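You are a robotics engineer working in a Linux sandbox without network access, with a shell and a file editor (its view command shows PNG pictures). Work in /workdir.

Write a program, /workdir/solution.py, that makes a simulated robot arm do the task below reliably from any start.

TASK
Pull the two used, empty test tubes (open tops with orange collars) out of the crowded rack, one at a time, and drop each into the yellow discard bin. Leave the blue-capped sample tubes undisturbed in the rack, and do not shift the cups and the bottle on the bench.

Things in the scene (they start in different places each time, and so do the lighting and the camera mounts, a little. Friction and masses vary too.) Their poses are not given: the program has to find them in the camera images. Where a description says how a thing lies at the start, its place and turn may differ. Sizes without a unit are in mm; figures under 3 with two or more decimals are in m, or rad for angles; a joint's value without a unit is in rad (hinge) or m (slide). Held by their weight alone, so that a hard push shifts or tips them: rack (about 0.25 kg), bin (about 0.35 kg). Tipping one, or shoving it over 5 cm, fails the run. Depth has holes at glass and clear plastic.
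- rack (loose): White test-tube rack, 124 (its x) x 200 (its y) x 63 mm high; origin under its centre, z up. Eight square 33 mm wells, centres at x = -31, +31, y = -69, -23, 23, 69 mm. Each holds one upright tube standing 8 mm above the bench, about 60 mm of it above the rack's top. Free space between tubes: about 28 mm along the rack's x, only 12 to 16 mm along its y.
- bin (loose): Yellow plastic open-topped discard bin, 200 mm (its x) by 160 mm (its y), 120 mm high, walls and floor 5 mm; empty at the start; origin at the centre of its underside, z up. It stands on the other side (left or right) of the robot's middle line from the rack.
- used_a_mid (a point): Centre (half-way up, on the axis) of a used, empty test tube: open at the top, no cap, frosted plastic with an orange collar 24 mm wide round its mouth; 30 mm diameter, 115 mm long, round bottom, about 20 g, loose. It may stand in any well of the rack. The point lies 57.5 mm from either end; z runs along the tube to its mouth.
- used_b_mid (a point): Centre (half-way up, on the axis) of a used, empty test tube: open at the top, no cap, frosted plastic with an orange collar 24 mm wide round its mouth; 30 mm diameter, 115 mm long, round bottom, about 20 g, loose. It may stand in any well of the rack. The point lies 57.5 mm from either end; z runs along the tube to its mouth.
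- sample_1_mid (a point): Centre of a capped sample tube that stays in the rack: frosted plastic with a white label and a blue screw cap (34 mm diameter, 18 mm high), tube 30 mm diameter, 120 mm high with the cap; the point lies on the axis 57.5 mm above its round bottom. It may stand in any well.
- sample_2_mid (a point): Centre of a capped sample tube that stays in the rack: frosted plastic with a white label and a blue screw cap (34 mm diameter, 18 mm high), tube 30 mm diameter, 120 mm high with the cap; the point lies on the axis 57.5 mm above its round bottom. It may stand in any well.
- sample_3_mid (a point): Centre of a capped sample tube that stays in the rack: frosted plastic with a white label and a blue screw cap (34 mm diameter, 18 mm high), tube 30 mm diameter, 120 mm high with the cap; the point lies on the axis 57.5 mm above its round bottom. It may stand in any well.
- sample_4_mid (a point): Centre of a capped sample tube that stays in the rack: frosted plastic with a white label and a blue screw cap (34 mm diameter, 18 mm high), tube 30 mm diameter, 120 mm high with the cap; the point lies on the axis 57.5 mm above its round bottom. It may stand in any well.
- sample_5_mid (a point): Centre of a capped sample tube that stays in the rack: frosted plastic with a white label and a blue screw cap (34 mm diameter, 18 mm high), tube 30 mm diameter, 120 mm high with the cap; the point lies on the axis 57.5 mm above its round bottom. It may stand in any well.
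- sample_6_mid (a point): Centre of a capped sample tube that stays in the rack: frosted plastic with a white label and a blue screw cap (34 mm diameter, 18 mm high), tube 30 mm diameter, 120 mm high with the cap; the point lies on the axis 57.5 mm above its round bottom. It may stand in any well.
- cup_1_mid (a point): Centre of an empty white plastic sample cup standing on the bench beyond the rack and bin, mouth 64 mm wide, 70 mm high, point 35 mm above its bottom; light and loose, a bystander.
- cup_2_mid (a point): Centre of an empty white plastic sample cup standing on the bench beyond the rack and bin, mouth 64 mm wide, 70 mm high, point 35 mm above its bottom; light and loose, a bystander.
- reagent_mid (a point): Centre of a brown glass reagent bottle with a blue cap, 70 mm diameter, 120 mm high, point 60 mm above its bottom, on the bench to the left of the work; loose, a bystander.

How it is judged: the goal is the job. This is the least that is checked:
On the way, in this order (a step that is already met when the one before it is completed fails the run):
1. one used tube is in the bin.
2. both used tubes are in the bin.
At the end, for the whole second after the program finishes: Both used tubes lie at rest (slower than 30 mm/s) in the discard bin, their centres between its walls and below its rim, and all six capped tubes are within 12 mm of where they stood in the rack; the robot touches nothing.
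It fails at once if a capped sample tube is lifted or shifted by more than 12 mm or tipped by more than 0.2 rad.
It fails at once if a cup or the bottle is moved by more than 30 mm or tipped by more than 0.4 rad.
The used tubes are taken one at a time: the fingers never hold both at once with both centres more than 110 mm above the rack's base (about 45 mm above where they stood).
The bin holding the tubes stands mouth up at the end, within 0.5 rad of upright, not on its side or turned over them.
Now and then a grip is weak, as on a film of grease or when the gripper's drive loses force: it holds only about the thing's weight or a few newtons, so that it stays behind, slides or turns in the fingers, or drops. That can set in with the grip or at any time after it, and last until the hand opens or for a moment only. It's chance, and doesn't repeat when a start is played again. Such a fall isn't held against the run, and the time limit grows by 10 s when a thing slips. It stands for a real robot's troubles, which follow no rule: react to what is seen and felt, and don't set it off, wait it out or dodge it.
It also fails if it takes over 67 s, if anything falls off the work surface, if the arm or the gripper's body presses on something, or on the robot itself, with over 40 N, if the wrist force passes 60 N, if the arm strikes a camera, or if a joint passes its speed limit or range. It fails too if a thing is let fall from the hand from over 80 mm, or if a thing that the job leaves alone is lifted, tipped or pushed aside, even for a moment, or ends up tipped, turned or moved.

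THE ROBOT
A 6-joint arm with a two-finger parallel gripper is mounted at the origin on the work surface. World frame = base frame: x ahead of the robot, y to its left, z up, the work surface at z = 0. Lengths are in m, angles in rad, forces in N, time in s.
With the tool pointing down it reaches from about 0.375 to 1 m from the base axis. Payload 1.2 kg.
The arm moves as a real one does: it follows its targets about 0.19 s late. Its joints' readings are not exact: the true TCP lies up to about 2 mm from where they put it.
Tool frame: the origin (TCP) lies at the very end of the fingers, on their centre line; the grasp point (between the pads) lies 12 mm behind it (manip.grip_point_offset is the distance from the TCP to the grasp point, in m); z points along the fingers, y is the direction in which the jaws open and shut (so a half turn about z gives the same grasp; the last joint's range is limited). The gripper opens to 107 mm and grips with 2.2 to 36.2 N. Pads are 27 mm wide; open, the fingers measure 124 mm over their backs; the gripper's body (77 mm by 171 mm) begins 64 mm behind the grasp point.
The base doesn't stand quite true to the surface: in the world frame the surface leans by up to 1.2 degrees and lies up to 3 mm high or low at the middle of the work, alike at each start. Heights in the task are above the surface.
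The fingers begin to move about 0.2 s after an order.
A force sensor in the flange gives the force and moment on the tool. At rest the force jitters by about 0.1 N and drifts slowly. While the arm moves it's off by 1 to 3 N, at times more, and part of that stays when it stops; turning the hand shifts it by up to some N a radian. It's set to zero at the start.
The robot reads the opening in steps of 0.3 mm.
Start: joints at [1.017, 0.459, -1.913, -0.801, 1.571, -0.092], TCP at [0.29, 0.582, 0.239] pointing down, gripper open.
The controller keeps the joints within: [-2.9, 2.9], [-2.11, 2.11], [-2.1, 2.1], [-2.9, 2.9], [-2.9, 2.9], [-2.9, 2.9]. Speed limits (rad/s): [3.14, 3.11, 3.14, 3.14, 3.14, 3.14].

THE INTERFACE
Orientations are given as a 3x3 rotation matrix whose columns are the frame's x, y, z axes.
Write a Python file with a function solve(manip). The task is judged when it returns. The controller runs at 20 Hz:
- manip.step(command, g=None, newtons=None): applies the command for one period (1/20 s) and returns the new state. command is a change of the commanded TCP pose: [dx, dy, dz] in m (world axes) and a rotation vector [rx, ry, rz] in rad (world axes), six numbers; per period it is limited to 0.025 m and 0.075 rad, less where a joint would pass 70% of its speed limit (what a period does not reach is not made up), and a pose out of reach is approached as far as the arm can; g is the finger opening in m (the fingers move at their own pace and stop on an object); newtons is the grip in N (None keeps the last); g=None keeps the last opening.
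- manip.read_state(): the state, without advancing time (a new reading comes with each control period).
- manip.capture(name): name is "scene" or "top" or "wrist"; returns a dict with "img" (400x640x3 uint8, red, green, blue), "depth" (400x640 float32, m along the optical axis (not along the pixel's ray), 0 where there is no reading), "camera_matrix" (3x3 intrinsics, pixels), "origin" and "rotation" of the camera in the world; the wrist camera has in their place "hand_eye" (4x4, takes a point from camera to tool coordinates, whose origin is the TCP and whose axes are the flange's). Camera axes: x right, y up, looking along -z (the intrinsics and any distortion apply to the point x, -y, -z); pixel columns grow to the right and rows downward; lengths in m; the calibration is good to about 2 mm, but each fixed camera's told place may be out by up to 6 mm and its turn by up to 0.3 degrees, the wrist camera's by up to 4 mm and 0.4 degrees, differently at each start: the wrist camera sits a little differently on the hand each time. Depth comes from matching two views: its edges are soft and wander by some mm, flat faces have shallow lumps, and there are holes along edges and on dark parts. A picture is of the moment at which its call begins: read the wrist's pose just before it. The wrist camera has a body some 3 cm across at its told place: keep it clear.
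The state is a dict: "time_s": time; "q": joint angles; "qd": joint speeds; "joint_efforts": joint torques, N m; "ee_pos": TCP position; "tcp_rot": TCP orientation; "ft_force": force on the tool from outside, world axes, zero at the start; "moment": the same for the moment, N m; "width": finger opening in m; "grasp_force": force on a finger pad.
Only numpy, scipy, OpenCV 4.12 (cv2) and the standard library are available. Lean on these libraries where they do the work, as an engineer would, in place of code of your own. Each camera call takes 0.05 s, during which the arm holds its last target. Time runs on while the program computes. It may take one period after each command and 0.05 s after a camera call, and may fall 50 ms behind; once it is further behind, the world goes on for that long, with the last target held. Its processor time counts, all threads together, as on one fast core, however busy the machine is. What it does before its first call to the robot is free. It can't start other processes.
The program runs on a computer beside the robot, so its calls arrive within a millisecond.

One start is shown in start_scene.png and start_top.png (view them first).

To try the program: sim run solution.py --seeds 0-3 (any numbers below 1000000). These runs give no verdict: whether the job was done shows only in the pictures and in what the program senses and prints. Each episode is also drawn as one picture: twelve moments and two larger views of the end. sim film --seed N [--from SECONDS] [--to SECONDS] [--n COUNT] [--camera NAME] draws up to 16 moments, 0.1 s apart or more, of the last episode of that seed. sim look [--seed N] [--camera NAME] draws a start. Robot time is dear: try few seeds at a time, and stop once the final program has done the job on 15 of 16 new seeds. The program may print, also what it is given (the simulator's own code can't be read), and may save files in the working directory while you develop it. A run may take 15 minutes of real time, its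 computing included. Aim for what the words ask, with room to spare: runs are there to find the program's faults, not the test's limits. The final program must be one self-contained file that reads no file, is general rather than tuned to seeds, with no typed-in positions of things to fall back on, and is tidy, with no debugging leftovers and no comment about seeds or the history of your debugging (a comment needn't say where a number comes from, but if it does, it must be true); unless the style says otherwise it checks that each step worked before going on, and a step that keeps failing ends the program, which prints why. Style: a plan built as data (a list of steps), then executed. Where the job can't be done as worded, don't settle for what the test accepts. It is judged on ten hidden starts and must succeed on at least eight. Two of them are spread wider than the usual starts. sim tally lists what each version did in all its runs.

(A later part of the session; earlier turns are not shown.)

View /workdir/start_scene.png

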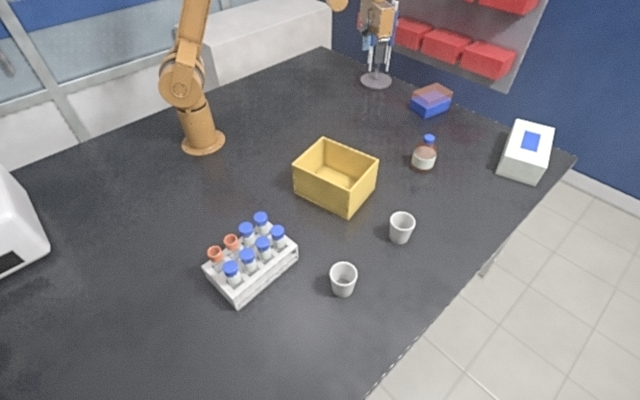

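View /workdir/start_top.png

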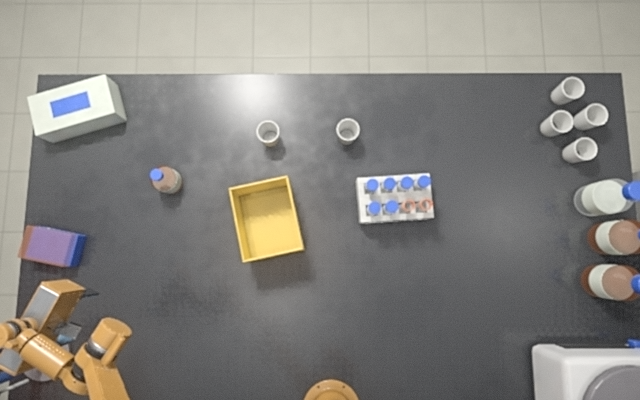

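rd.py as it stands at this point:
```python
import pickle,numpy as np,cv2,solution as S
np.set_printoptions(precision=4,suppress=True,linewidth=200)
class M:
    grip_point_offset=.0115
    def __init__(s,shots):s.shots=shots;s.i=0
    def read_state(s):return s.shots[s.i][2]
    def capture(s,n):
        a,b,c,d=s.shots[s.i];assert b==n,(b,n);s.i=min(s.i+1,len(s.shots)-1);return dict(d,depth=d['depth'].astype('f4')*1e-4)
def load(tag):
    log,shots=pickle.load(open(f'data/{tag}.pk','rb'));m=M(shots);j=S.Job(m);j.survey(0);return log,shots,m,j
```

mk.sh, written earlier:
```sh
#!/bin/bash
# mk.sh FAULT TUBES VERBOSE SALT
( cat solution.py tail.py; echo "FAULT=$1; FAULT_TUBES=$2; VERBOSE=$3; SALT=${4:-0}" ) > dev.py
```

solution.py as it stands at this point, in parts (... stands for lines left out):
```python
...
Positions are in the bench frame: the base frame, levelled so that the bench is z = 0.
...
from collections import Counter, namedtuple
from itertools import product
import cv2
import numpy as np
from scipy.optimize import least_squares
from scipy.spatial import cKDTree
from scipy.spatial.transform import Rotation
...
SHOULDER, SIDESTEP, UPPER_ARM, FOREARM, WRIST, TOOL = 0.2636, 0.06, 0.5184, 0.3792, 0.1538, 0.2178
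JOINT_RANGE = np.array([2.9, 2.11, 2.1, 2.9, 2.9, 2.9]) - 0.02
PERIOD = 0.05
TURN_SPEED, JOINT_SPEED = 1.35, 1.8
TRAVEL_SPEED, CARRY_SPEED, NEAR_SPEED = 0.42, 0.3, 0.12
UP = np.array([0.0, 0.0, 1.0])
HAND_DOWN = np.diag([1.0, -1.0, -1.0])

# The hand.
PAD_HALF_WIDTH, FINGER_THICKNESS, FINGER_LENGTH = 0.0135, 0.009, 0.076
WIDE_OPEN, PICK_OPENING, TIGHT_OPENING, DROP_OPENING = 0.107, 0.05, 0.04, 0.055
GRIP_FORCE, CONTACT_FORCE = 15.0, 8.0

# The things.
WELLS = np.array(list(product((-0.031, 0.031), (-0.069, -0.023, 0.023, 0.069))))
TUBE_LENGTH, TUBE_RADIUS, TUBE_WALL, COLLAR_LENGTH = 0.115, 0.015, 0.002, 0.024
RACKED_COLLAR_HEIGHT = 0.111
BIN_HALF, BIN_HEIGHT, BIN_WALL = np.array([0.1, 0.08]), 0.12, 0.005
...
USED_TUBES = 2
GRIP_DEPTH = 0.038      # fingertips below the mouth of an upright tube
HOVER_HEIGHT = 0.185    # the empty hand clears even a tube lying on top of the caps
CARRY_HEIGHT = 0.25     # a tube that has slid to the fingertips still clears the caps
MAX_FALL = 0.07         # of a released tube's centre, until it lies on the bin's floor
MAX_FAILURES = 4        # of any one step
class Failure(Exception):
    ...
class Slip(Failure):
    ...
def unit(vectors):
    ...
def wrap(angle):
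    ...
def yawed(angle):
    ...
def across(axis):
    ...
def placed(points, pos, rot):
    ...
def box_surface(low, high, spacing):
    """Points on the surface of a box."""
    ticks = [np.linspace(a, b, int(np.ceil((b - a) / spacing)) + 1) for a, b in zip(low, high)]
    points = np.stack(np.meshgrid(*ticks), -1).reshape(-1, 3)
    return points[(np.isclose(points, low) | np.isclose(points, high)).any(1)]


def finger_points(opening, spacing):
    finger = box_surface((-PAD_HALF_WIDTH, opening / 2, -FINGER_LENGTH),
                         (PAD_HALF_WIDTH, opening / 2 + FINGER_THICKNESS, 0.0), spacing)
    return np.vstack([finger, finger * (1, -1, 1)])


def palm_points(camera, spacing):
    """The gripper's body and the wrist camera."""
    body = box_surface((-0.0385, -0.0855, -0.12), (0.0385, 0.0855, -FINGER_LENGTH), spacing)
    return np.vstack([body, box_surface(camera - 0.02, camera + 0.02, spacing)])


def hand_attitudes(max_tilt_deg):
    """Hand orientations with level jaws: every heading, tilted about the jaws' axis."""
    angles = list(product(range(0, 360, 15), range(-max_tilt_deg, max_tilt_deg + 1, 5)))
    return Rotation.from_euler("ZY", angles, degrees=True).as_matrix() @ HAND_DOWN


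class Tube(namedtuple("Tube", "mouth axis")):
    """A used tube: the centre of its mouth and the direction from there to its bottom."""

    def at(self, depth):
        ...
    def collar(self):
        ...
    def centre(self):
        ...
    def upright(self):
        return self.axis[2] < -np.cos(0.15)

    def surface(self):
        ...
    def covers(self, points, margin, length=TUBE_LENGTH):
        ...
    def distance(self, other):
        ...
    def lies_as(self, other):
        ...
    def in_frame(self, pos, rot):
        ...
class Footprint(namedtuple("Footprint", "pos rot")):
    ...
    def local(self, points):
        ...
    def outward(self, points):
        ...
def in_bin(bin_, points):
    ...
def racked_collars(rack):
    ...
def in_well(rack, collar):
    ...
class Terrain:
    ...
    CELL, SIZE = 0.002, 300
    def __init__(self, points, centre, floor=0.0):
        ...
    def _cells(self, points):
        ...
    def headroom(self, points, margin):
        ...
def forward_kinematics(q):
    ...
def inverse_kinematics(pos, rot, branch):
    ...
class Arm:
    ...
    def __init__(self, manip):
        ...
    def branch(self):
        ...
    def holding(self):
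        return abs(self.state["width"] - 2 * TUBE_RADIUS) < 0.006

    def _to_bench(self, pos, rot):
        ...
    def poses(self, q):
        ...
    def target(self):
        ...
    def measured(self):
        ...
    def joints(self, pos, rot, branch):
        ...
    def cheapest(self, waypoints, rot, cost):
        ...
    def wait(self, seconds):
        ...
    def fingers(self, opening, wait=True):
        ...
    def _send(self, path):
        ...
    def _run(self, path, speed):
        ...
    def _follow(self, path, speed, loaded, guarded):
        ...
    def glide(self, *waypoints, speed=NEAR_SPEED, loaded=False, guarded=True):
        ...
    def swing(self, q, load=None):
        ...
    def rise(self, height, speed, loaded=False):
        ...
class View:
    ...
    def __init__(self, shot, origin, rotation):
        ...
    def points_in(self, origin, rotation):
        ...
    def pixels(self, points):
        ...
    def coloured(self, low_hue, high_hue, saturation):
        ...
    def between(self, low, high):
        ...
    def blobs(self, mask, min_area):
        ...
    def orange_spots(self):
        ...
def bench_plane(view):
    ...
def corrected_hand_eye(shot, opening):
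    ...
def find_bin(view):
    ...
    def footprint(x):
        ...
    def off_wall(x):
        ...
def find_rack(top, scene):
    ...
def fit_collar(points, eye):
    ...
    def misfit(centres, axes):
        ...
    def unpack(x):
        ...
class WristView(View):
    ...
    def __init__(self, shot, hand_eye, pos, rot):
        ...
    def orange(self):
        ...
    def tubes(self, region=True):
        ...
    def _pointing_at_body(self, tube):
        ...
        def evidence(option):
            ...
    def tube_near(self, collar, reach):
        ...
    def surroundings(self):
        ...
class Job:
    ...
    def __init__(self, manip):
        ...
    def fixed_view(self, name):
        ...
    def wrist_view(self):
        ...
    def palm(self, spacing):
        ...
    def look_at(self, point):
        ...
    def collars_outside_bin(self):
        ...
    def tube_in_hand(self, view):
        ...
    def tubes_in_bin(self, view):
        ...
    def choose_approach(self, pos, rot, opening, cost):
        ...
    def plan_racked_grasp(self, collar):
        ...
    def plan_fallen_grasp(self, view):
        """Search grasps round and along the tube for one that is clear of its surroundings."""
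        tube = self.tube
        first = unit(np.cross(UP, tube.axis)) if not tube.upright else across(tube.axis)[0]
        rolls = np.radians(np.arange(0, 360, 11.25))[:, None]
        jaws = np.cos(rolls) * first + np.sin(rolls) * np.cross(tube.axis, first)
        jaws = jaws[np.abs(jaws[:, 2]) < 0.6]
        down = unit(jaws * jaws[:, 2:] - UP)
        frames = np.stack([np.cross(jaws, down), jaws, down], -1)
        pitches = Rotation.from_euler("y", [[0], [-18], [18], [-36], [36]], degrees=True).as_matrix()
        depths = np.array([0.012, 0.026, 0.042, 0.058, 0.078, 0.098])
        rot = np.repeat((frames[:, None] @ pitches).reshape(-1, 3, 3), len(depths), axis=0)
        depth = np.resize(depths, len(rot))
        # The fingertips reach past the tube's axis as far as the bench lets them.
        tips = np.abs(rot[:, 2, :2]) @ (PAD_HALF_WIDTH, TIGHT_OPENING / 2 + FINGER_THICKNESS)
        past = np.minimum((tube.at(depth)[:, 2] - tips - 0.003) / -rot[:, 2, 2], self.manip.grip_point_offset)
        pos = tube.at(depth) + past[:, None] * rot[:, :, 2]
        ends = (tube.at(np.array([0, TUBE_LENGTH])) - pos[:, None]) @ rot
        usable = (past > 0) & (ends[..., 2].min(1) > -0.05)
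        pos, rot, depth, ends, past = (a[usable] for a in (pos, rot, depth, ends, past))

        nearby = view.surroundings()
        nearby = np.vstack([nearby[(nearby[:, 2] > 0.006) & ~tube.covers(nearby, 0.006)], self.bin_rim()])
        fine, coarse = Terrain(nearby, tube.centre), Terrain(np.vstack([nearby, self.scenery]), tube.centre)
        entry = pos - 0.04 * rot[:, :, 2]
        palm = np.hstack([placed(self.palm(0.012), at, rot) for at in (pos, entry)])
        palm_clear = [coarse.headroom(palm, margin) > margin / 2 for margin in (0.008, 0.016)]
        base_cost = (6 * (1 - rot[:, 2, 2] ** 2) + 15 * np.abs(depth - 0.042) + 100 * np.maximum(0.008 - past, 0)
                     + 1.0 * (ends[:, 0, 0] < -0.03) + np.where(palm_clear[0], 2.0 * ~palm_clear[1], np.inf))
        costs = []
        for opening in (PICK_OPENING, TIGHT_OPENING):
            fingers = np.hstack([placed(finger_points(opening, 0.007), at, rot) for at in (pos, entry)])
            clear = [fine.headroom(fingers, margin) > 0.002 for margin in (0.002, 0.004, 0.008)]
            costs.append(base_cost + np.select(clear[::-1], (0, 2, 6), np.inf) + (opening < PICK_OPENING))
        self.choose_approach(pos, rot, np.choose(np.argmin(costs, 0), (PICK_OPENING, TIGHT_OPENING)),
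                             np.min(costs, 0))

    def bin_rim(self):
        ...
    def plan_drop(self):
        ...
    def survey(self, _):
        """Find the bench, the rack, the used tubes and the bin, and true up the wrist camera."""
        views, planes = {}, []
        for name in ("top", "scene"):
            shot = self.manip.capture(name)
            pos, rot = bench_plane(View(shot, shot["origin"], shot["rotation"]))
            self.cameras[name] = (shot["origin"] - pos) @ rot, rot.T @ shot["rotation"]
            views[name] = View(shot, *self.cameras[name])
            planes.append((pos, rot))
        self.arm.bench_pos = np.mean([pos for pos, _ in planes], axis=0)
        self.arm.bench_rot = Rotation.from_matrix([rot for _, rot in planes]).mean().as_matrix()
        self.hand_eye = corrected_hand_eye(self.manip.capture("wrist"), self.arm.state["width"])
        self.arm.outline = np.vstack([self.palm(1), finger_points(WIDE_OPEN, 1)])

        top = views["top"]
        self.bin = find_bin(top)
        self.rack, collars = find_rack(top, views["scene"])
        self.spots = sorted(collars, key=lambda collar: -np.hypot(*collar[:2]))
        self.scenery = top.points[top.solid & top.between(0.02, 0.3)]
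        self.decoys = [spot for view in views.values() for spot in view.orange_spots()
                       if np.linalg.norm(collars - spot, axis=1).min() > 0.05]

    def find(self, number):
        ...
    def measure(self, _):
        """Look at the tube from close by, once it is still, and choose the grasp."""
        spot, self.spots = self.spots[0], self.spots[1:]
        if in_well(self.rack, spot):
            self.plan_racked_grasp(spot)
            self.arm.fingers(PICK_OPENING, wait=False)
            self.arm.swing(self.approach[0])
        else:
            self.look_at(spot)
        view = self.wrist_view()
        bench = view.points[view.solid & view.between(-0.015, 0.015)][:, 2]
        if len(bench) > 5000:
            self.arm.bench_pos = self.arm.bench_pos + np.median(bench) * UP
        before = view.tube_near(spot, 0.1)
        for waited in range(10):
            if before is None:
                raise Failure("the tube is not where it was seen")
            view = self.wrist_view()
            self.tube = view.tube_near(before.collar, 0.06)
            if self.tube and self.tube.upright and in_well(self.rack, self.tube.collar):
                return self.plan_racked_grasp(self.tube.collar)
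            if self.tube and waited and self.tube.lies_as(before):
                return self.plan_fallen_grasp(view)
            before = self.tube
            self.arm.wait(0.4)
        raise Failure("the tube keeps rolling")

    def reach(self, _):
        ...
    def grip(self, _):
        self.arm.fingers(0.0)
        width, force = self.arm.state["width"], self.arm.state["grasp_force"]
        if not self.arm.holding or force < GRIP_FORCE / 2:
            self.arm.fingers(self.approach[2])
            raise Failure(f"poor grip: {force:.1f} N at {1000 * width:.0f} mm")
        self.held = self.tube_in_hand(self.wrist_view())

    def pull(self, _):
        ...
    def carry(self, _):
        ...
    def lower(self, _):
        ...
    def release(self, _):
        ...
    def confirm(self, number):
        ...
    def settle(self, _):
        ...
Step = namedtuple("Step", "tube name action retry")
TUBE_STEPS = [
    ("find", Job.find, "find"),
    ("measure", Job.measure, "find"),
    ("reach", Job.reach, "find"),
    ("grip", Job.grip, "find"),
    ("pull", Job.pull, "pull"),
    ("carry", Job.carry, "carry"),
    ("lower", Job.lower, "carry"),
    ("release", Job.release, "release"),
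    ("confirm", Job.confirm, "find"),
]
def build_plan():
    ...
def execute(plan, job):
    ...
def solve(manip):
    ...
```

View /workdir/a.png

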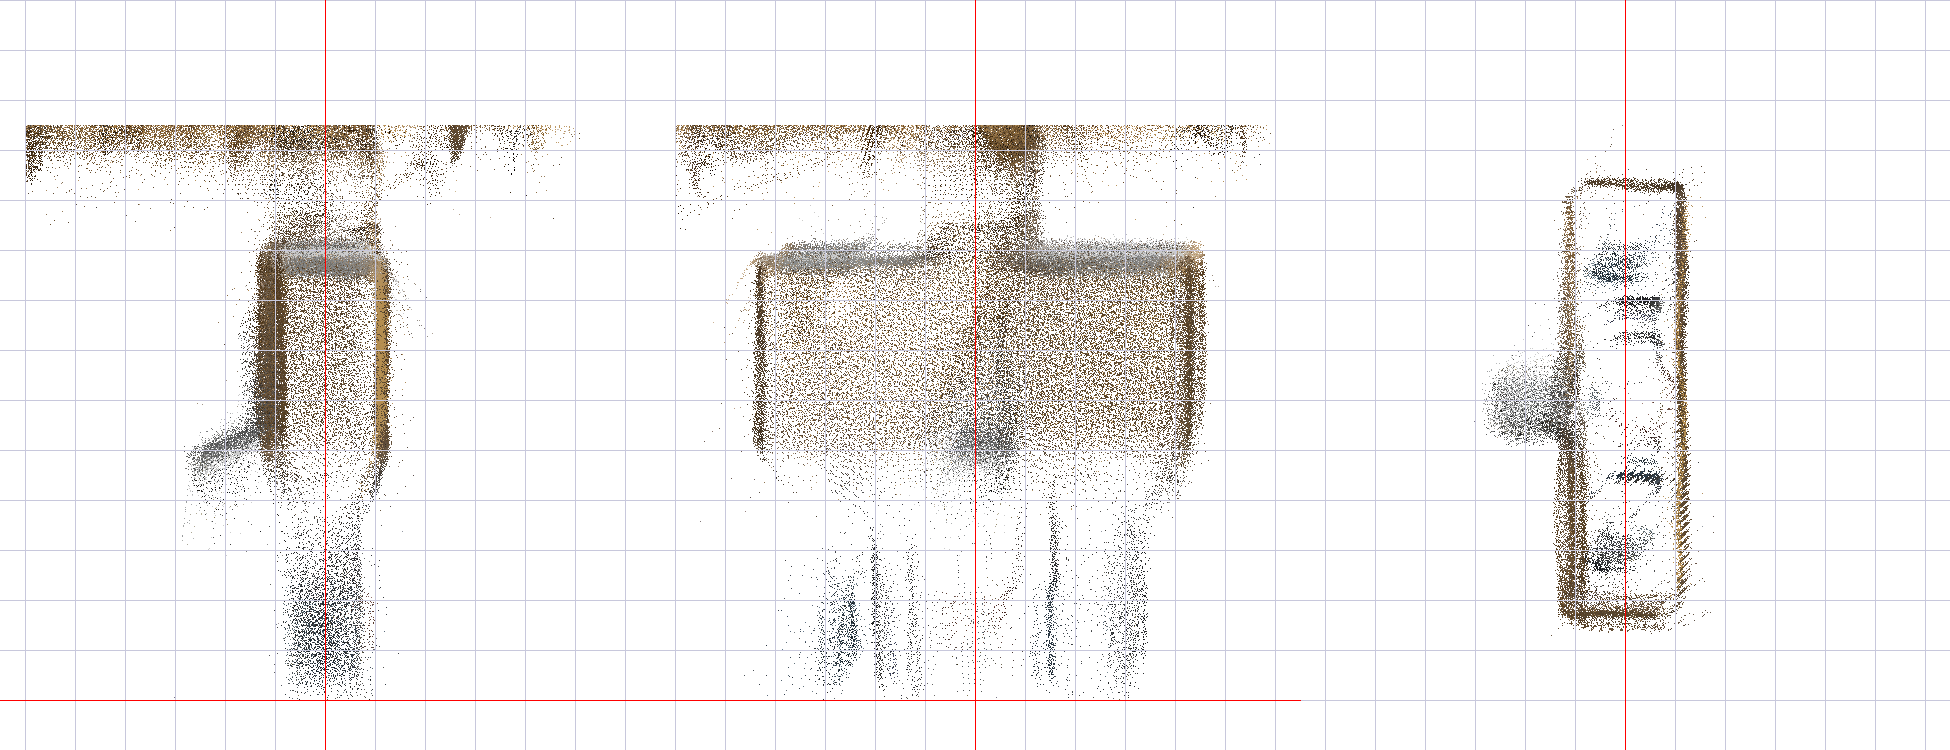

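```bash
cd /workdir; python3 - <<'E'
s=open('solution.py').read()
def rep(a,b):
    global s
    assert s.count(a)==1,a
    s=s.replace(a,b)
rep(s[s.index("def finger_points"):s.index("def hand_attitudes")],'''def finger_points(opening, spacing):
    """Both fingers and the carriages they hang from."""
    finger = np.vstack([
        box_surface((-PAD_HALF_WIDTH, 0, -0.078), (PAD_HALF_WIDTH, FINGER_THICKNESS, 0), spacing),
        box_surface((-0.017, 0, -0.092), (0.017, 0.029, -0.078), 2 * spacing)]) + (0, opening / 2, 0)
    return np.vstack([finger, finger * (1, -1, 1)])


def palm_points(camera, spacing):
    """The lower part of the gripper's body, the stub on its back, and the wrist camera."""
    return np.vstack([box_surface((-0.0235, -0.086, -0.14), (0.0235, 0.086, -0.092), spacing),
                      box_surface((-0.056, -0.018, -0.115), (-0.02, 0.018, -0.076), spacing),
                      box_surface(camera - 0.02, camera + 0.02, spacing)])


''')
rep("PAD_HALF_WIDTH, FINGER_THICKNESS, FINGER_LENGTH = 0.0135, 0.009, 0.076","PAD_HALF_WIDTH, FINGER_THICKNESS = 0.0135, 0.009")
rep("np.arange(0, 360, 11.25)","np.arange(0, 360, 7.5)")
rep("jaws[np.abs(jaws[:, 2]) < 0.6]","jaws[np.abs(jaws[:, 2]) < 0.55]")
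rep("tips - 0.003)","tips - 0.002)")
open('solution.py','w').write(s)
E
cat > a3.py <<'E'
from rd import *
import time,sys
log,shots,m,j=load(sys.argv[1])
last=None
for i,s in enumerate(shots):
    if 'measure' in s[0]:
        m.i=i;v=j.wrist_view();j.arm.q=s[2]['q']
        for t in v.tubes():
          if not S.in_well(j.rack,t.collar) and not S.in_bin(j.bin,t.collar):
            j.tube=t;t0=time.time()
            try:
                j.plan_fallen_grasp(v);p,R=j.arm.poses(j.approach[0][None]);print(i,round(time.time()-t0,2),t,j.approach[1][1],j.approach[2],'z',R[0][:,2],'y',R[0][:,1],t.in_frame(j.approach[1][1],R[0]))
            except S.Failure as e:print(i,t,e)
E
python3 a3.py r4728
```

```text
11 0.06 Tube(mouth=array([ 0.5524, -0.0391,  0.0152]), axis=array([ 0.1941, -0.981 ,  0.0015])) [ 0.5548 -0.0508  0.0037] 0.05 z [-0.  0. -1.] y [ 0.981   0.1941 -0.    ] Tube(mouth=array([ 0.012 ,  0.    , -0.0115]), axis=array([-1.    ,  0.    , -0.0015]))
12 0.06 Tube(mouth=array([ 0.5532, -0.039 ,  0.015 ]), axis=array([ 0.1964, -0.9805,  0.0118])) [ 0.5555 -0.0508  0.0037] 0.05 z [ 0. -0. -1.] y [0.9805 0.1964 0.    ] Tube(mouth=array([ 0.012 , -0.    , -0.0114]), axis=array([-0.9999, -0.    , -0.0118]))
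13 0.06 Tube(mouth=array([ 0.553 , -0.0391,  0.015 ]), axis=array([ 0.2019, -0.9793,  0.0134])) [ 0.5554 -0.0509  0.0036] 0.05 z [ 0.  0. -1.] y [0.9794 0.2019 0.    ] Tube(mouth=array([ 0.012 , -0.    , -0.0113]), axis=array([-0.9999, -0.    , -0.0134]))
17 0.06 Tube(mouth=array([ 0.5529, -0.039 ,  0.015 ]), axis=array([ 0.1984, -0.9798,  0.0257])) [ 0.5552 -0.0508  0.0038] 0.05 z [-0. -0. -1.] y [ 0.9801  0.1984 -0.    ] Tube(mouth=array([ 0.012 , -0.    , -0.0112]), axis=array([-0.9997, -0.    , -0.0257]))
18 0.06 Tube(mouth=array([ 0.5528, -0.0389,  0.0149]), axis=array([ 0.2285, -0.9734,  0.0163])) [ 0.5555 -0.0506  0.0036] 0.05 z [-0. -0. -1.] y [ 0.9735  0.2285 -0.    ] Tube(mouth=array([ 0.012 , -0.    , -0.0113]), axis=array([-0.9999,  0.    , -0.0163]))
19 0.07 Tube(mouth=array([ 0.5526, -0.0393,  0.0148]), axis=array([ 0.2202, -0.9745,  0.0418])) [ 0.5553 -0.051   0.0038] 0.05 z [-0.  0. -1.] y [ 0.9754  0.2204 -0.    ] Tube(mouth=array([ 0.012,  0.   , -0.011]), axis=array([-0.9991,  0.    , -0.0418]))
23 0.06 Tube(mouth=array([ 0.5526, -0.0387,  0.0152]), axis=array([ 0.2163, -0.9763, -0.0071])) [ 0.5552 -0.0504  0.0037] 0.05 z [ 0. -0. -1.] y [0.9763 0.2163 0.    ] Tube(mouth=array([ 0.012 ,  0.    , -0.0116]), axis=array([-1.    , -0.    ,  0.0071]))
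24 0.06 Tube(mouth=array([ 0.5529, -0.0388,  0.0153]), axis=array([ 0.1968, -0.9804,  0.0004])) [ 0.5552 -0.0506  0.0038] 0.05 z [ 0.  0. -1.] y [0.9804 0.1968 0.    ] Tube(mouth=array([ 0.012 ,  0.    , -0.0115]), axis=array([-1.    , -0.    , -0.0004]))
25 0.07 Tube(mouth=array([ 0.5528, -0.0392,  0.0147]), axis=array([ 0.2198, -0.9748,  0.0388])) [ 0.5555 -0.0509  0.0037] 0.05 z [-0. -0. -1.] y [ 0.9755  0.22   -0.    ] Tube(mouth=array([ 0.012,  0.   , -0.011]), axis=array([-0.9992, -0.    , -0.0388]))
29 0.06 Tube(mouth=array([ 0.5525, -0.0391,  0.0149]), axis=array([ 0.2249, -0.9739,  0.029 ])) [ 0.5552 -0.0508  0.0038] 0.05 z [ 0. -0. -1.] y [0.9744 0.225  0.    ] Tube(mouth=array([ 0.012 ,  0.    , -0.0112]), axis=array([-0.9996, -0.    , -0.029 ]))
30 0.06 Tube(mouth=array([ 0.5529, -0.0393,  0.0148]), axis=array([ 0.198 , -0.9799,  0.0236])) [ 0.5553 -0.0511  0.0036] 0.05 z [-0. -0. -1.] y [ 0.9802  0.198  -0.    ] Tube(mouth=array([ 0.012 ,  0.    , -0.0112]), axis=array([-0.9997,  0.    , -0.0236]))
31 0.07 Tube(mouth=array([ 0.553 , -0.0393,  0.0148]), axis=array([ 0.1996, -0.9794,  0.0308])) [ 0.5554 -0.051   0.0036] 0.05 z [-0.  0. -1.] y [ 0.9799  0.1997 -0.    ] Tube(mouth=array([ 0.012 ,  0.    , -0.0111]), axis=array([-0.9995, -0.    , -0.0308]))
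32 0.06 Tube(mouth=array([ 0.5528, -0.0391,  0.0152]), axis=array([ 0.219 , -0.9757,  0.0057])) [ 0.5554 -0.0509  0.0038] 0.05 z [ 0. -0. -1.] y [0.9757 0.219  0.    ] Tube(mouth=array([ 0.012 ,  0.    , -0.0114]), axis=array([-1.    ,  0.    , -0.0057]))
33 0.06 Tube(mouth=array([ 0.5527, -0.0389,  0.0152]), axis=array([ 0.2087, -0.978 ,  0.004 ])) [ 0.5552 -0.0506  0.0037] 0.05 z [ 0. -0. -1.] y [0.978  0.2087 0.    ] Tube(mouth=array([ 0.012 , -0.    , -0.0115]), axis=array([-1.   ,  0.   , -0.004]))
```

```bash
cd /workdir; python3 - <<'E'
s=open('solution.py').read()
def rep(a,b):
    global s
    assert s.count(a)==1,a
    s=s.replace(a,b)
rep('return abs(self.state["width"] - 2 * TUBE_RADIUS) < 0.006','return self.state["width"] > 0.008')
rep("if not self.arm.holding or force < GRIP_FORCE / 2:","if abs(width - 2 * TUBE_RADIUS) > 0.004 or force < GRIP_FORCE / 2:")
rep("np.cos(0.15)","np.cos(0.25)")
rep("top.between(0.02, 0.3)","top.between(0.02, 0.2)")
rep(s[s.index("        depths = np.array([0.012, 0.026"):s.index("        pos = tube.at(depth) + past")],
'''        grips = np.array(list(product((0.012, 0.026, 0.042, 0.058, 0.078, 0.098),
                                      (self.manip.grip_point_offset, 0.003))))
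        rot = np.repeat((frames[:, None] @ pitches).reshape(-1, 3, 3), len(grips), axis=0)
        # How far from the mouth the tube is taken, and how far the fingertips go past its axis.
        depth, past = np.resize(grips, (len(rot), 2)).T
        tips = np.abs(rot[:, 2, :2]) @ (PAD_HALF_WIDTH, TIGHT_OPENING / 2 + FINGER_THICKNESS)
        past = np.minimum(past, (tube.at(depth)[:, 2] - tips - 0.002) / -rot[:, 2, 2])
''')
rep("100 * np.maximum(0.008 - past, 0)","400 * np.maximum(0.008 - past, 0)")
rep('''        before = view.tube_near(spot, 0.1)
''','''        # A fallen tube goes first, since it may lie in the way of one in a well.
        near = [tube for tube in view.tubes(~in_bin(self.bin, view.points))
                if np.linalg.norm(tube.collar - spot) < 0.13]
        before = min(near, key=lambda tube: (in_well(self.rack, tube.collar), np.linalg.norm(tube.collar - spot)),
                     default=None)
''')
open('solution.py','w').write(s)
E
python3 a3.py r4728 | head -3; ./mk.sh "(0.2,0.75)" "(1,)" 1 7; sim run dev.py --seeds 6-9
```

```text
11 0.14 Tube(mouth=array([ 0.5524, -0.0391,  0.0152]), axis=array([ 0.1941, -0.981 ,  0.0015])) [ 0.5548 -0.0508  0.0037] 0.05 z [-0.  0. -1.] y [ 0.981   0.1941 -0.    ] Tube(mouth=array([ 0.012 ,  0.    , -0.0115]), axis=array([-1.    ,  0.    , -0.0015]))
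12 0.12 Tube(mouth=array([ 0.5532, -0.039 ,  0.015 ]), axis=array([ 0.1964, -0.9805,  0.0118])) [ 0.5555 -0.0508  0.0037] 0.05 z [ 0. -0. -1.] y [0.9805 0.1964 0.    ] Tube(mouth=array([ 0.012 , -0.    , -0.0114]), axis=array([-0.9999, -0.    , -0.0118]))
13 0.12 Tube(mouth=array([ 0.553 , -0.0391,  0.015 ]), axis=array([ 0.2019, -0.9793,  0.0134])) [ 0.5554 -0.0509  0.0036] 0.05 z [ 0.  0. -1.] y [0.9794 0.2019 0.    ] Tube(mouth=array([ 0.012 , -0.    , -0.0113]), axis=array([-0.9999, -0.    , -0.0134]))
seed 6: ran (29.26 s, 0.31 s of it while the program computed)
  peaks (forces smoothed over 0.04 s; joint_speed as a share of its limit): {'wrist_N': 1.43, 'joint_speed': 0.38}
  printed:
        0.0 0survey   dF 0.0 rack [0.65  0.216 0.   ] bin [ 0.574 -0.118  0.   ] [0.615 0.231 0.111 0.625 0.187 0.111]
        0.0 1find     dF 0.0 [array([0.615, 0.231, 0.111]), array([0.625, 0.187, 0.111])]
        0.0 1measure  dF 4.5 tube [0.619 0.235 0.126] [-0.004  0.04  -0.999] q [ 0.27   0.555 -1.916 -0.893  1.575 -1.532]
        2.2 1reach    dF 1.8 held [-0.     0.    -0.036] [0.016 0.002 1.   ] gf 0.0
        4.2 1grip     dF 1.0 held [-0.001 -0.    -0.036] [0.022 0.008 1.   ] gf 0.0
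        4.6 1pull     dF 2.4 held [-0.     0.    -0.036] [ 0.008 -0.019  1.   ] gf 15.0
       INJECT at [0.637 0.059 0.259]
        6.4 1carry    dF 3.9 held [-0.     0.    -0.036] [ 0.008 -0.019  1.   ] gf 0.0
    8.4 s, tube 1, carry: the tube slipped out of the fingers
        8.4 1find     dF 0.0 [array([0.63 , 0.196, 0.113], dtype=float32)]
        8.4 1measure  dF 3.8 tube [0.629 0.19  0.125] [-0.008  0.021 -1.   ] q [ 0.2    0.549 -1.93  -0.9    1.574 -1.602]
       10.2 1reach    dF 1.8 held [-0.     0.001 -0.036] [0.018 0.    1.   ] gf 0.0
       12.2 1grip     dF 0.8 held [-0.    -0.    -0.037] [0.018 0.001 1.   ] gf 0.0
       12.6 1pull     dF 3.4 held [-0.    -0.    -0.037] [0.009 0.007 1.   ] gf 15.0
       14.4 1carry    dF 4.4 held [-0.    -0.    -0.037] [0.013 0.012 1.   ] gf 15.0
       16.4 1lower    dF 2.0 centre [ 0.572 -0.138  0.074] q [-0.15   0.689 -2.04  -0.942  1.087 -1.146]
       18.8 1release  dF 2.2 
       20.6 1confirm  dF 3.7 [(array([ 0.019, -0.021,  0.02 ]), array([-0.438, -0.899,  0.017])), (array([-0.042,  0.009,  0.019]), array([-0.226, -0.974,  0.01 ]))]
       22.0 2find     dF 0.0 []
       22.0 2confirm  dF 0.5 [(array([ 0.019, -0.02 ,  0.02 ]), array([-0.408, -0.913,  0.022])), (array([-0.041,  0.009,  0.019]), array([-0.245, -0.969,  0.007]))]
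       22.4 2settle   dF 0.4 
    Done after 23.4 s: both used tubes are in the bin.
      EVAL in bin 2 2 moved mm [0.6, 0.2]
      EVAL caps [0.4, 0.7, 0.4, 0.3, 0.7, 0.7, 0.8] cups [0.0, 0.7, 0.8] bin 0.4
      saved data/r6502
seed 7: ran (47.17 s, 0.42 s of it while the program computed)
  peaks (forces smoothed over 0.04 s; joint_speed as a share of its limit): {'wrist_N': 1.21, 'joint_speed': 0.36}
  printed:
        0.0 0survey   dF 0.0 rack [ 0.451 -0.135  0.   ] bin [0.63  0.223 0.   ] [ 0.502 -0.079  0.111  0.46  -0.21   0.111]
        0.0 1find     dF 0.0 [array([ 0.502, -0.079,  0.111]), array([ 0.46 , -0.21 ,  0.111])]
        0.0 1measure  dF 7.3 tube [ 0.504 -0.078  0.125] [ 0.    -0.004 -1.   ] q [-0.272  0.772 -1.447  2.503 -1.572 -1.538]
        4.8 1reach    dF 1.7 held [-0.    -0.001 -0.037] [0.014 0.    1.   ] gf 0.0
        6.7 1grip     dF 0.7 held [-0.     0.    -0.038] [ 0.012 -0.006  1.   ] gf 0.0
        7.1 1pull     dF 3.5 held [-0.    -0.    -0.038] [0.005 0.005 1.   ] gf 15.0
       INJECT at [0.559 0.007 0.252]
        8.9 1carry    dF 2.8 held [-0.    -0.    -0.038] [0.005 0.005 1.   ] gf 0.0
    10.7 s, tube 1, carry: the tube slipped out of the fingers
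       10.7 1find     dF 0.0 [array([0.526, 0.029, 0.019], dtype=float32)]
       10.7 1measure  dF 2.8 tube [0.519 0.032 0.014] [0.761 0.648 0.028] q [-0.003  0.844 -1.288  2.59  -1.575 -0.709]
       12.9 1reach    dF 2.5 held [ 0.043 -0.001 -0.009] [-0.999 -0.031 -0.007] gf 0.0
       16.8 1grip     dF 1.4 held [ 0.043  0.001 -0.009] [-0.999 -0.037  0.008] gf 0.0
       17.3 1pull     dF 3.1 held [ 0.043  0.    -0.01 ] [-1.    -0.018  0.002] gf 14.8
       19.6 1carry    dF 2.3 held [ 0.043  0.001 -0.01 ] [-1.    -0.023  0.012] gf 14.8
       21.1 1lower    dF 1.8 centre [0.63  0.223 0.053] q [ 0.248  1.135 -1.01   2.489 -1.578 -0.013]
       23.8 1release  dF 1.8 
       25.8 1confirm  dF 0.7 [(array([0.001, 0.002, 0.02 ]), array([0.967, 0.254, 0.012]))]
       26.3 2find     dF 0.0 [array([ 0.461, -0.208,  0.112], dtype=float32)]
       26.3 2measure  dF 5.9 tube [ 0.461 -0.209  0.125] [-0.003  0.013 -1.   ] q [-0.544  0.767 -1.459  2.497 -1.569  1.331]
       28.9 2reach    dF 1.6 held [ 0.001  0.001 -0.036] [0.005 0.009 1.   ] gf 0.0
       30.8 2grip     dF 0.7 held [ 0.001 -0.    -0.037] [0.014 0.005 1.   ] gf 0.0
       31.2 2pull     dF 2.7 held [ 0.001 -0.    -0.037] [0.001 0.01  1.   ] gf 15.0
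       33.0 2carry    dF 3.8 held [ 0.001 -0.    -0.037] [0.008 0.007 1.   ] gf 15.0
       35.4 2lower    dF 2.4 centre [0.634 0.204 0.07 ] q [ 0.433  1.049 -1.142  2.249 -0.931  1.13 ]
       37.9 2release  dF 2.2 
       39.7 2confirm  dF 4.4 [(array([-0.033, -0.053,  0.021]), array([0.997, 0.066, 0.026])), (array([0.  , 0.  , 0.02]), array([ 0.971,  0.24 , -0.   ]))]
       41.4 2settle   dF 0.6 
    Done after 42.3 s: both used tubes are in the bin.
      EVAL in bin 2 2 moved mm [0.3, 0.2]
      EVAL caps [0.4, 1.1, 0.7, 0.4, 0.7, 0.9, 0.0] cups [0.3, 0.0, 0.0] bin 0.1
      saved data/r4514
seed 8: ran (47.46 s, 0.51 s of it while the program computed)
  peaks (forces smoothed over 0.04 s; joint_speed as a share of its limit): {'wrist_N': 1.23, 'joint_speed': 0.41}
  printed:
        0.0 0survey   dF 0.0 rack [0.531 0.127 0.   ] bin [ 0.485 -0.274  0.   ] [0.566 0.143 0.111 0.496 0.111 0.111]
        0.0 1find     dF 0.0 [array([0.566, 0.143, 0.111]), array([0.496, 0.111, 0.111])]
        0.0 1measure  dF 11.8 tube [0.566 0.147 0.124] [-0.023 -0.007 -1.   ] q [ 0.149  0.895 -1.173  2.652 -1.574 -1.218]
        5.0 1reach    dF 1.7 held [ 0.    -0.001 -0.036] [0.014 0.005 1.   ] gf 0.0
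        7.0 1grip     dF 0.8 held [ 0.    -0.    -0.037] [0.006 0.011 1.   ] gf 0.0
        7.4 1pull     dF 2.3 held [ 0.    -0.    -0.037] [0.005 0.003 1.   ] gf 15.0
       INJECT at [0.578 0.06  0.259]
        9.2 1carry    dF 3.2 held [ 0.    -0.    -0.037] [0.005 0.003 1.   ] gf 0.0
    10.9 s, tube 1, carry: the tube slipped out of the fingers
       10.9 1find     dF 0.0 [array([ 0.623, -0.162,  0.015])]
       10.9 1measure  dF 2.5 tube [ 0.63  -0.172  0.014] [-0.45   0.893  0.023] q [-0.269  0.934 -1.089  2.698 -1.57  -2.307]
       12.6 1reach    dF 4.6 held [ 0.08  -0.001 -0.008] [-1.    -0.002  0.005] gf 0.0
       16.9 1grip     dF 0.8 held [ 0.08  -0.    -0.008] [-1.    -0.008 -0.023] gf 0.0
       17.4 1pull     dF 3.3 held [ 0.08  -0.    -0.008] [-1.     0.    -0.005] gf 14.9
       19.7 1carry    dF 2.7 held [ 0.08  -0.    -0.008] [-1.     0.    -0.004] gf 14.9
       21.1 1lower    dF 1.9 centre [ 0.51  -0.276  0.052] q [-0.615  1.095 -1.218  2.542 -1.678 -2.456]
       23.8 1release  dF 2.1 
       25.8 1confirm  dF 2.4 [(array([-0.02 , -0.003,  0.019]), array([-0.297,  0.955,  0.003]))]
       26.7 2find     dF 0.0 [array([0.499, 0.114, 0.111], dtype=float32)]
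       26.8 2measure  dF 2.8 tube [0.496 0.114 0.124] [-0.056 -0.013 -0.998] q [ 0.106  0.767 -1.454  2.5   -1.573 -1.262]
       28.7 2reach    dF 1.3 held [-0.    -0.001 -0.036] [ 0.011 -0.007  1.   ] gf 0.0
       30.9 2grip     dF 0.4 held [-0.    -0.    -0.037] [ 0.016 -0.007  1.   ] gf 0.0
       31.3 2pull     dF 2.2 held [-0.    -0.    -0.036] [-0.002  0.016  1.   ] gf 15.0
       33.1 2carry    dF 4.9 held [-0.001 -0.    -0.036] [0.014 0.004 1.   ] gf 15.0
       35.6 2lower    dF 2.2 centre [ 0.433 -0.29   0.075] q [-0.516  0.994 -1.367  2.483 -1.149 -1.274]
       38.1 2release  dF 1.7 
       39.9 2confirm  dF 2.5 [(array([ 0.059, -0.019,  0.02 ]), array([-0.544, -0.839, -0.   ])), (array([-0.065, -0.019,  0.02 ]), array([-0.181,  0.983,  0.026]))]
       40.8 2settle   dF 0.4 
    Done after 41.8 s: both used tubes are in the bin.
      EVAL in bin 2 2 moved mm [0.3, 0.5]
      EVAL caps [0.4, 1.7, 1.7, 0.4, 0.3, 0.3, 0.0] cups [0.0, 0.4, 0.0] bin 0.7
      saved data/r5312
seed 9: ran (31.02 s, 0.27 s of it while the program computed)
  peaks (forces smoothed over 0.04 s; joint_speed as a share of its limit): {'wrist_N': 1.23, 'joint_speed': 0.49}
  printed:
        0.0 0survey   dF 0.0 rack [ 0.526 -0.274  0.   ] bin [0.664 0.14  0.   ] [ 0.563 -0.261  0.111  0.517 -0.199  0.111]
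        0.0 1find     dF 0.0 [array([ 0.563, -0.261,  0.111]), array([ 0.517, -0.199,  0.111])]
        0.0 1measure  dF 5.0 tube [ 0.557 -0.263  0.125] [ 0.003  0.028 -1.   ] q [-0.539  0.962 -1.033  2.728 -1.571  1.332]
        4.2 1reach    dF 1.7 held [-0.001  0.001 -0.037] [0.02  0.003 1.   ] gf 0.0
        6.2 1grip     dF 0.7 held [-0.001 -0.    -0.037] [0.02  0.007 1.   ] gf 0.0
        6.7 1pull     dF 2.5 held [-0.    -0.    -0.037] [0.01  0.005 1.   ] gf 15.0
       INJECT at [ 0.636 -0.031  0.262]
        8.4 1carry    dF 2.5 held [-0.    -0.    -0.037] [0.01  0.005 1.   ] gf 0.0
    10.7 s, tube 1, carry: the tube slipped out of the fingers
       10.7 1find     dF 0.0 [array([ 0.523, -0.213,  0.109], dtype=float32)]
       10.7 1measure  dF 3.2 tube [ 0.511 -0.201  0.125] [-0.004  0.029 -1.   ] q [-0.485  0.837 -1.307  2.578 -1.572  1.387]
       12.6 1reach    dF 1.7 held [-0.001  0.001 -0.036] [0.021 0.002 1.   ] gf 0.0
       14.6 1grip     dF 0.5 held [-0.001 -0.    -0.037] [0.014 0.009 1.   ] gf 0.0
       15.1 1pull     dF 2.5 held [-0.001 -0.    -0.037] [0.014 0.    1.   ] gf 15.0
       16.9 1carry    dF 2.8 held [-0.001 -0.    -0.037] [0.016 0.007 1.   ] gf 15.0
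       19.4 1lower    dF 1.8 centre [0.635 0.153 0.075] q [-0.011  1.045 -1.117  2.443 -1.998  1.848]
       21.8 1release  dF 2.5 
       23.6 1confirm  dF 1.7 [(array([-0.064, -0.046,  0.06 ]), array([ 0.364,  0.306, -0.88 ])), (array([-0.022,  0.029,  0.019]), array([ 0.502,  0.865, -0.005]))]
       24.5 2find     dF 0.0 []
       24.5 2confirm  dF 0.6 [(array([-0.064, -0.047,  0.06 ]), array([ 0.367,  0.292, -0.883])), (array([-0.022,  0.029,  0.019]), array([ 0.506,  0.862, -0.016]))]
       24.9 2settle   dF 0.4 
    Done after 25.9 s: both used tubes are in the bin.
      EVAL in bin 2 2 moved mm [0.4, 0.2]
      EVAL caps [0.0, 0.0, 1.3, 0.7, 1.3, 0.3, 0.9] cups [0.4, 0.0] bin 0.5
      saved data/r5261
seed 6 drawn, picture: /workdir/pics/film_18_6.png
seed 7 drawn, picture: /workdir/pics/film_18_7.png
seed 8 drawn, picture: /workdir/pics/film_18_8.png
seed 9 drawn, picture: /workdir/pics/film_18_9.png
4 run
```

View /workdir/pics/film_18_7.png

```bash
cd /workdir; cat > a4.py <<'E'
from rd import *
import glob
from scipy.spatial.transform import Rotation as Rot
im=np.full((1100,1900,3),255,'u1');allp=[]
def add(st,c):
    q=st['q']
    if q[4]>0: return
    v=S.View(c,c['origin'],c['rotation']);P=v.points[v.solid];C=c['img'][v.solid]
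    a=q[1]-q[2];Rb=S.yawed(q[0]);w4=Rb@np.array([S.UPPER_ARM*np.sin(q[1])+S.FOREARM*np.sin(a),0,S.SHOULDER+S.UPPER_ARM*np.cos(q[1])+S.FOREARM*np.cos(a)])
    F=(P-w4)@(Rb@Rot.from_euler('y',a).as_matrix())  # z along forearm
    T=(P-st['ee_pos'])@st['tcp_rot']
    R5=Rb@Rot.from_euler('YX',[a+q[3]-np.pi/2,q[4]-np.pi/2]).as_matrix();w5=st['ee_pos']-S.TOOL*st['tcp_rot'][:,2]
    W=(P-w5)@R5
    k=(abs(F[:,0])<.05)&(abs(F[:,1])<.14)&(F[:,2]>-.3)&(F[:,2]<.06)
    k2=(abs(W[:,0])<.17)&(abs(W[:,1])<.1)&(W[:,2]<.12)&(W[:,2]>-.06)&(W[:,1]>.0-1)
    allp.append((F[k],C[k],W[k2],C[k2]))
for f in sorted(glob.glob('data/x_*')):
    d=pickle.load(open(f,'rb'))
    for n in('top','scene'):add(d['s'],d[n])
for f in glob.glob('data/r*.pk'):
    L,sh=pickle.load(open(f,'rb'))
    for a,b,st,c in sh:
        if b!='wrist':add(st,dict(c,depth=c['depth'].astype('f4')*1e-4))
    Q=np.array([s['q'] for n,s in L]);k=Q[:,4]<0
    if k.any():
        r=Q[k,4]+np.pi/2;i=np.argmax(Q[k,3]+.6*abs(r));print(f,Q[k][i,3:],r[i])
for P,C,W,D in allp:
    for (x,y,z),c in zip(P*2500,C):
        c=tuple(int(k*.8) for k in c[::-1])
        cv2.circle(im,(int(800+z),int(150+x)),0,c);cv2.circle(im,(int(800+z),int(700+y)),0,c)
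    for (x,y,z),c in zip(W*2500,D):
        c=tuple(int(k*.8) for k in c[::-1])
        cv2.circle(im,(int(1450+x),int(300-z)),0,c)
        if abs(x)<100:cv2.circle(im,(int(1450+y),int(850-z)),0,c)
for g in range(0,1950,50):cv2.line(im,(g,0),(g,1100),(220,200,200));cv2.line(im,(0,g),(1950,g),(220,200,200))
for g in(800,1450):cv2.line(im,(g,0),(g,1100),(0,0,255))
for g in(150,700):cv2.line(im,(0,g),(1000,g),(0,0,255))
for g in(300,850):cv2.line(im,(1000,g),(1900,g),(0,0,255))
cv2.imwrite('a.png',im)
E
python3 a4.py
```

View /workdir/a.png

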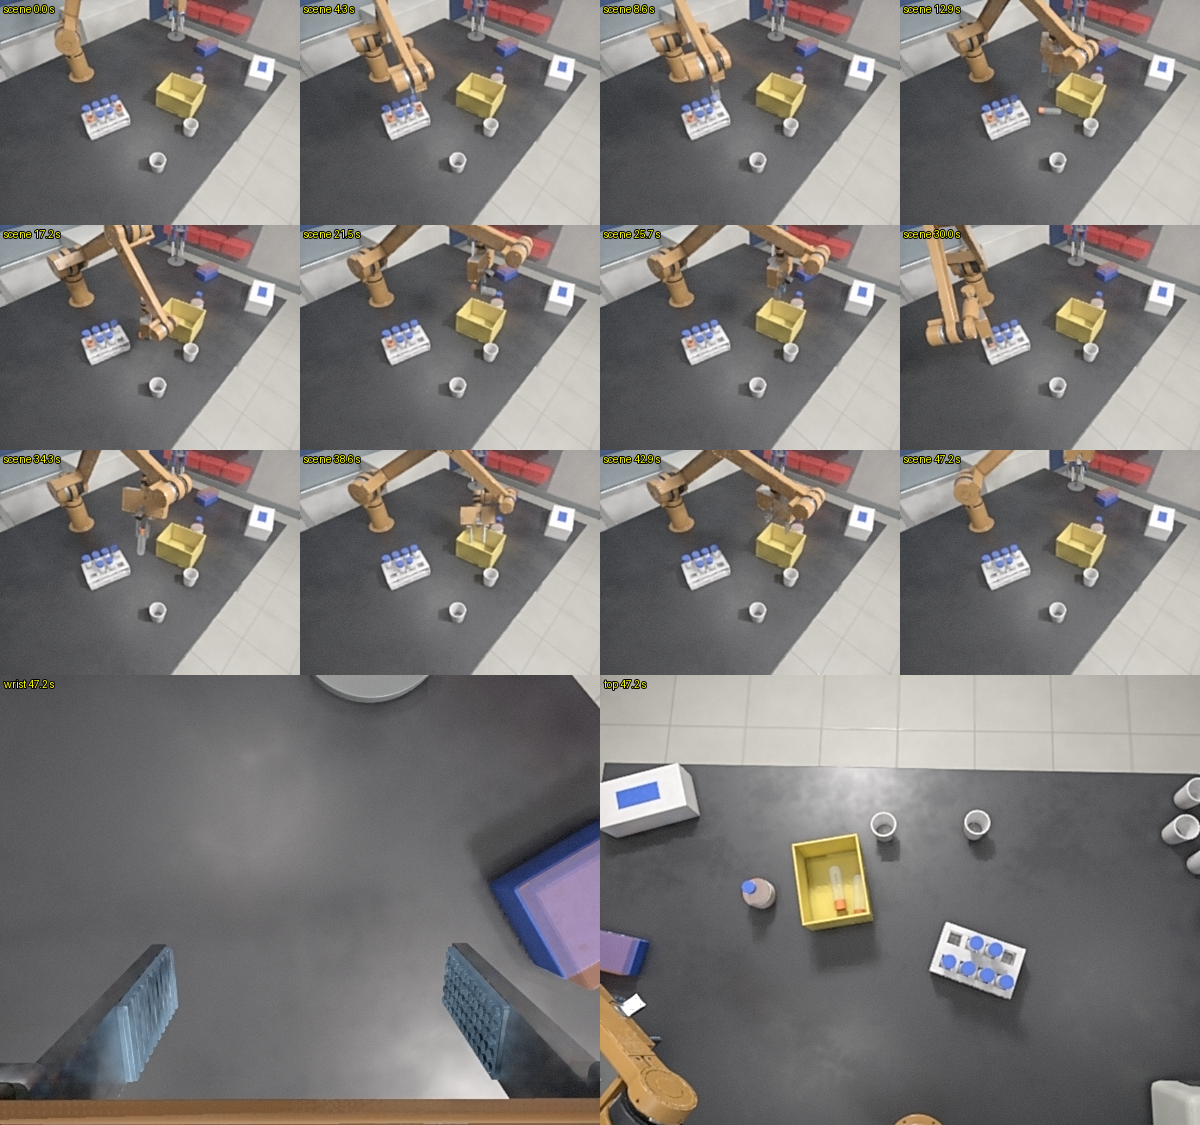

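```text
data/r5209.pk [ 2.8779 -1.4026 -1.7349] 0.16815116840814182
data/r4514.pk [ 2.88   -1.7502  1.6928] -0.17938491114574018
data/r6189.pk [ 2.8397 -1.9493  0.7601] -0.37847623615866266
data/r5312.pk [ 2.839  -1.2709 -1.2325] 0.2998962607514646
data/r4621.pk [ 2.7493 -1.0847 -1.1496] 0.48608107088663477
data/r4728.pk [ 2.8643 -1.7166  0.9853] -0.14576136740075984
data/r5261.pk [ 2.8689 -2.0124  1.552 ] -0.44159933237675464
data/r6538.pk [ 2.8758 -1.3142 -1.7347] 0.25658581967800465
```

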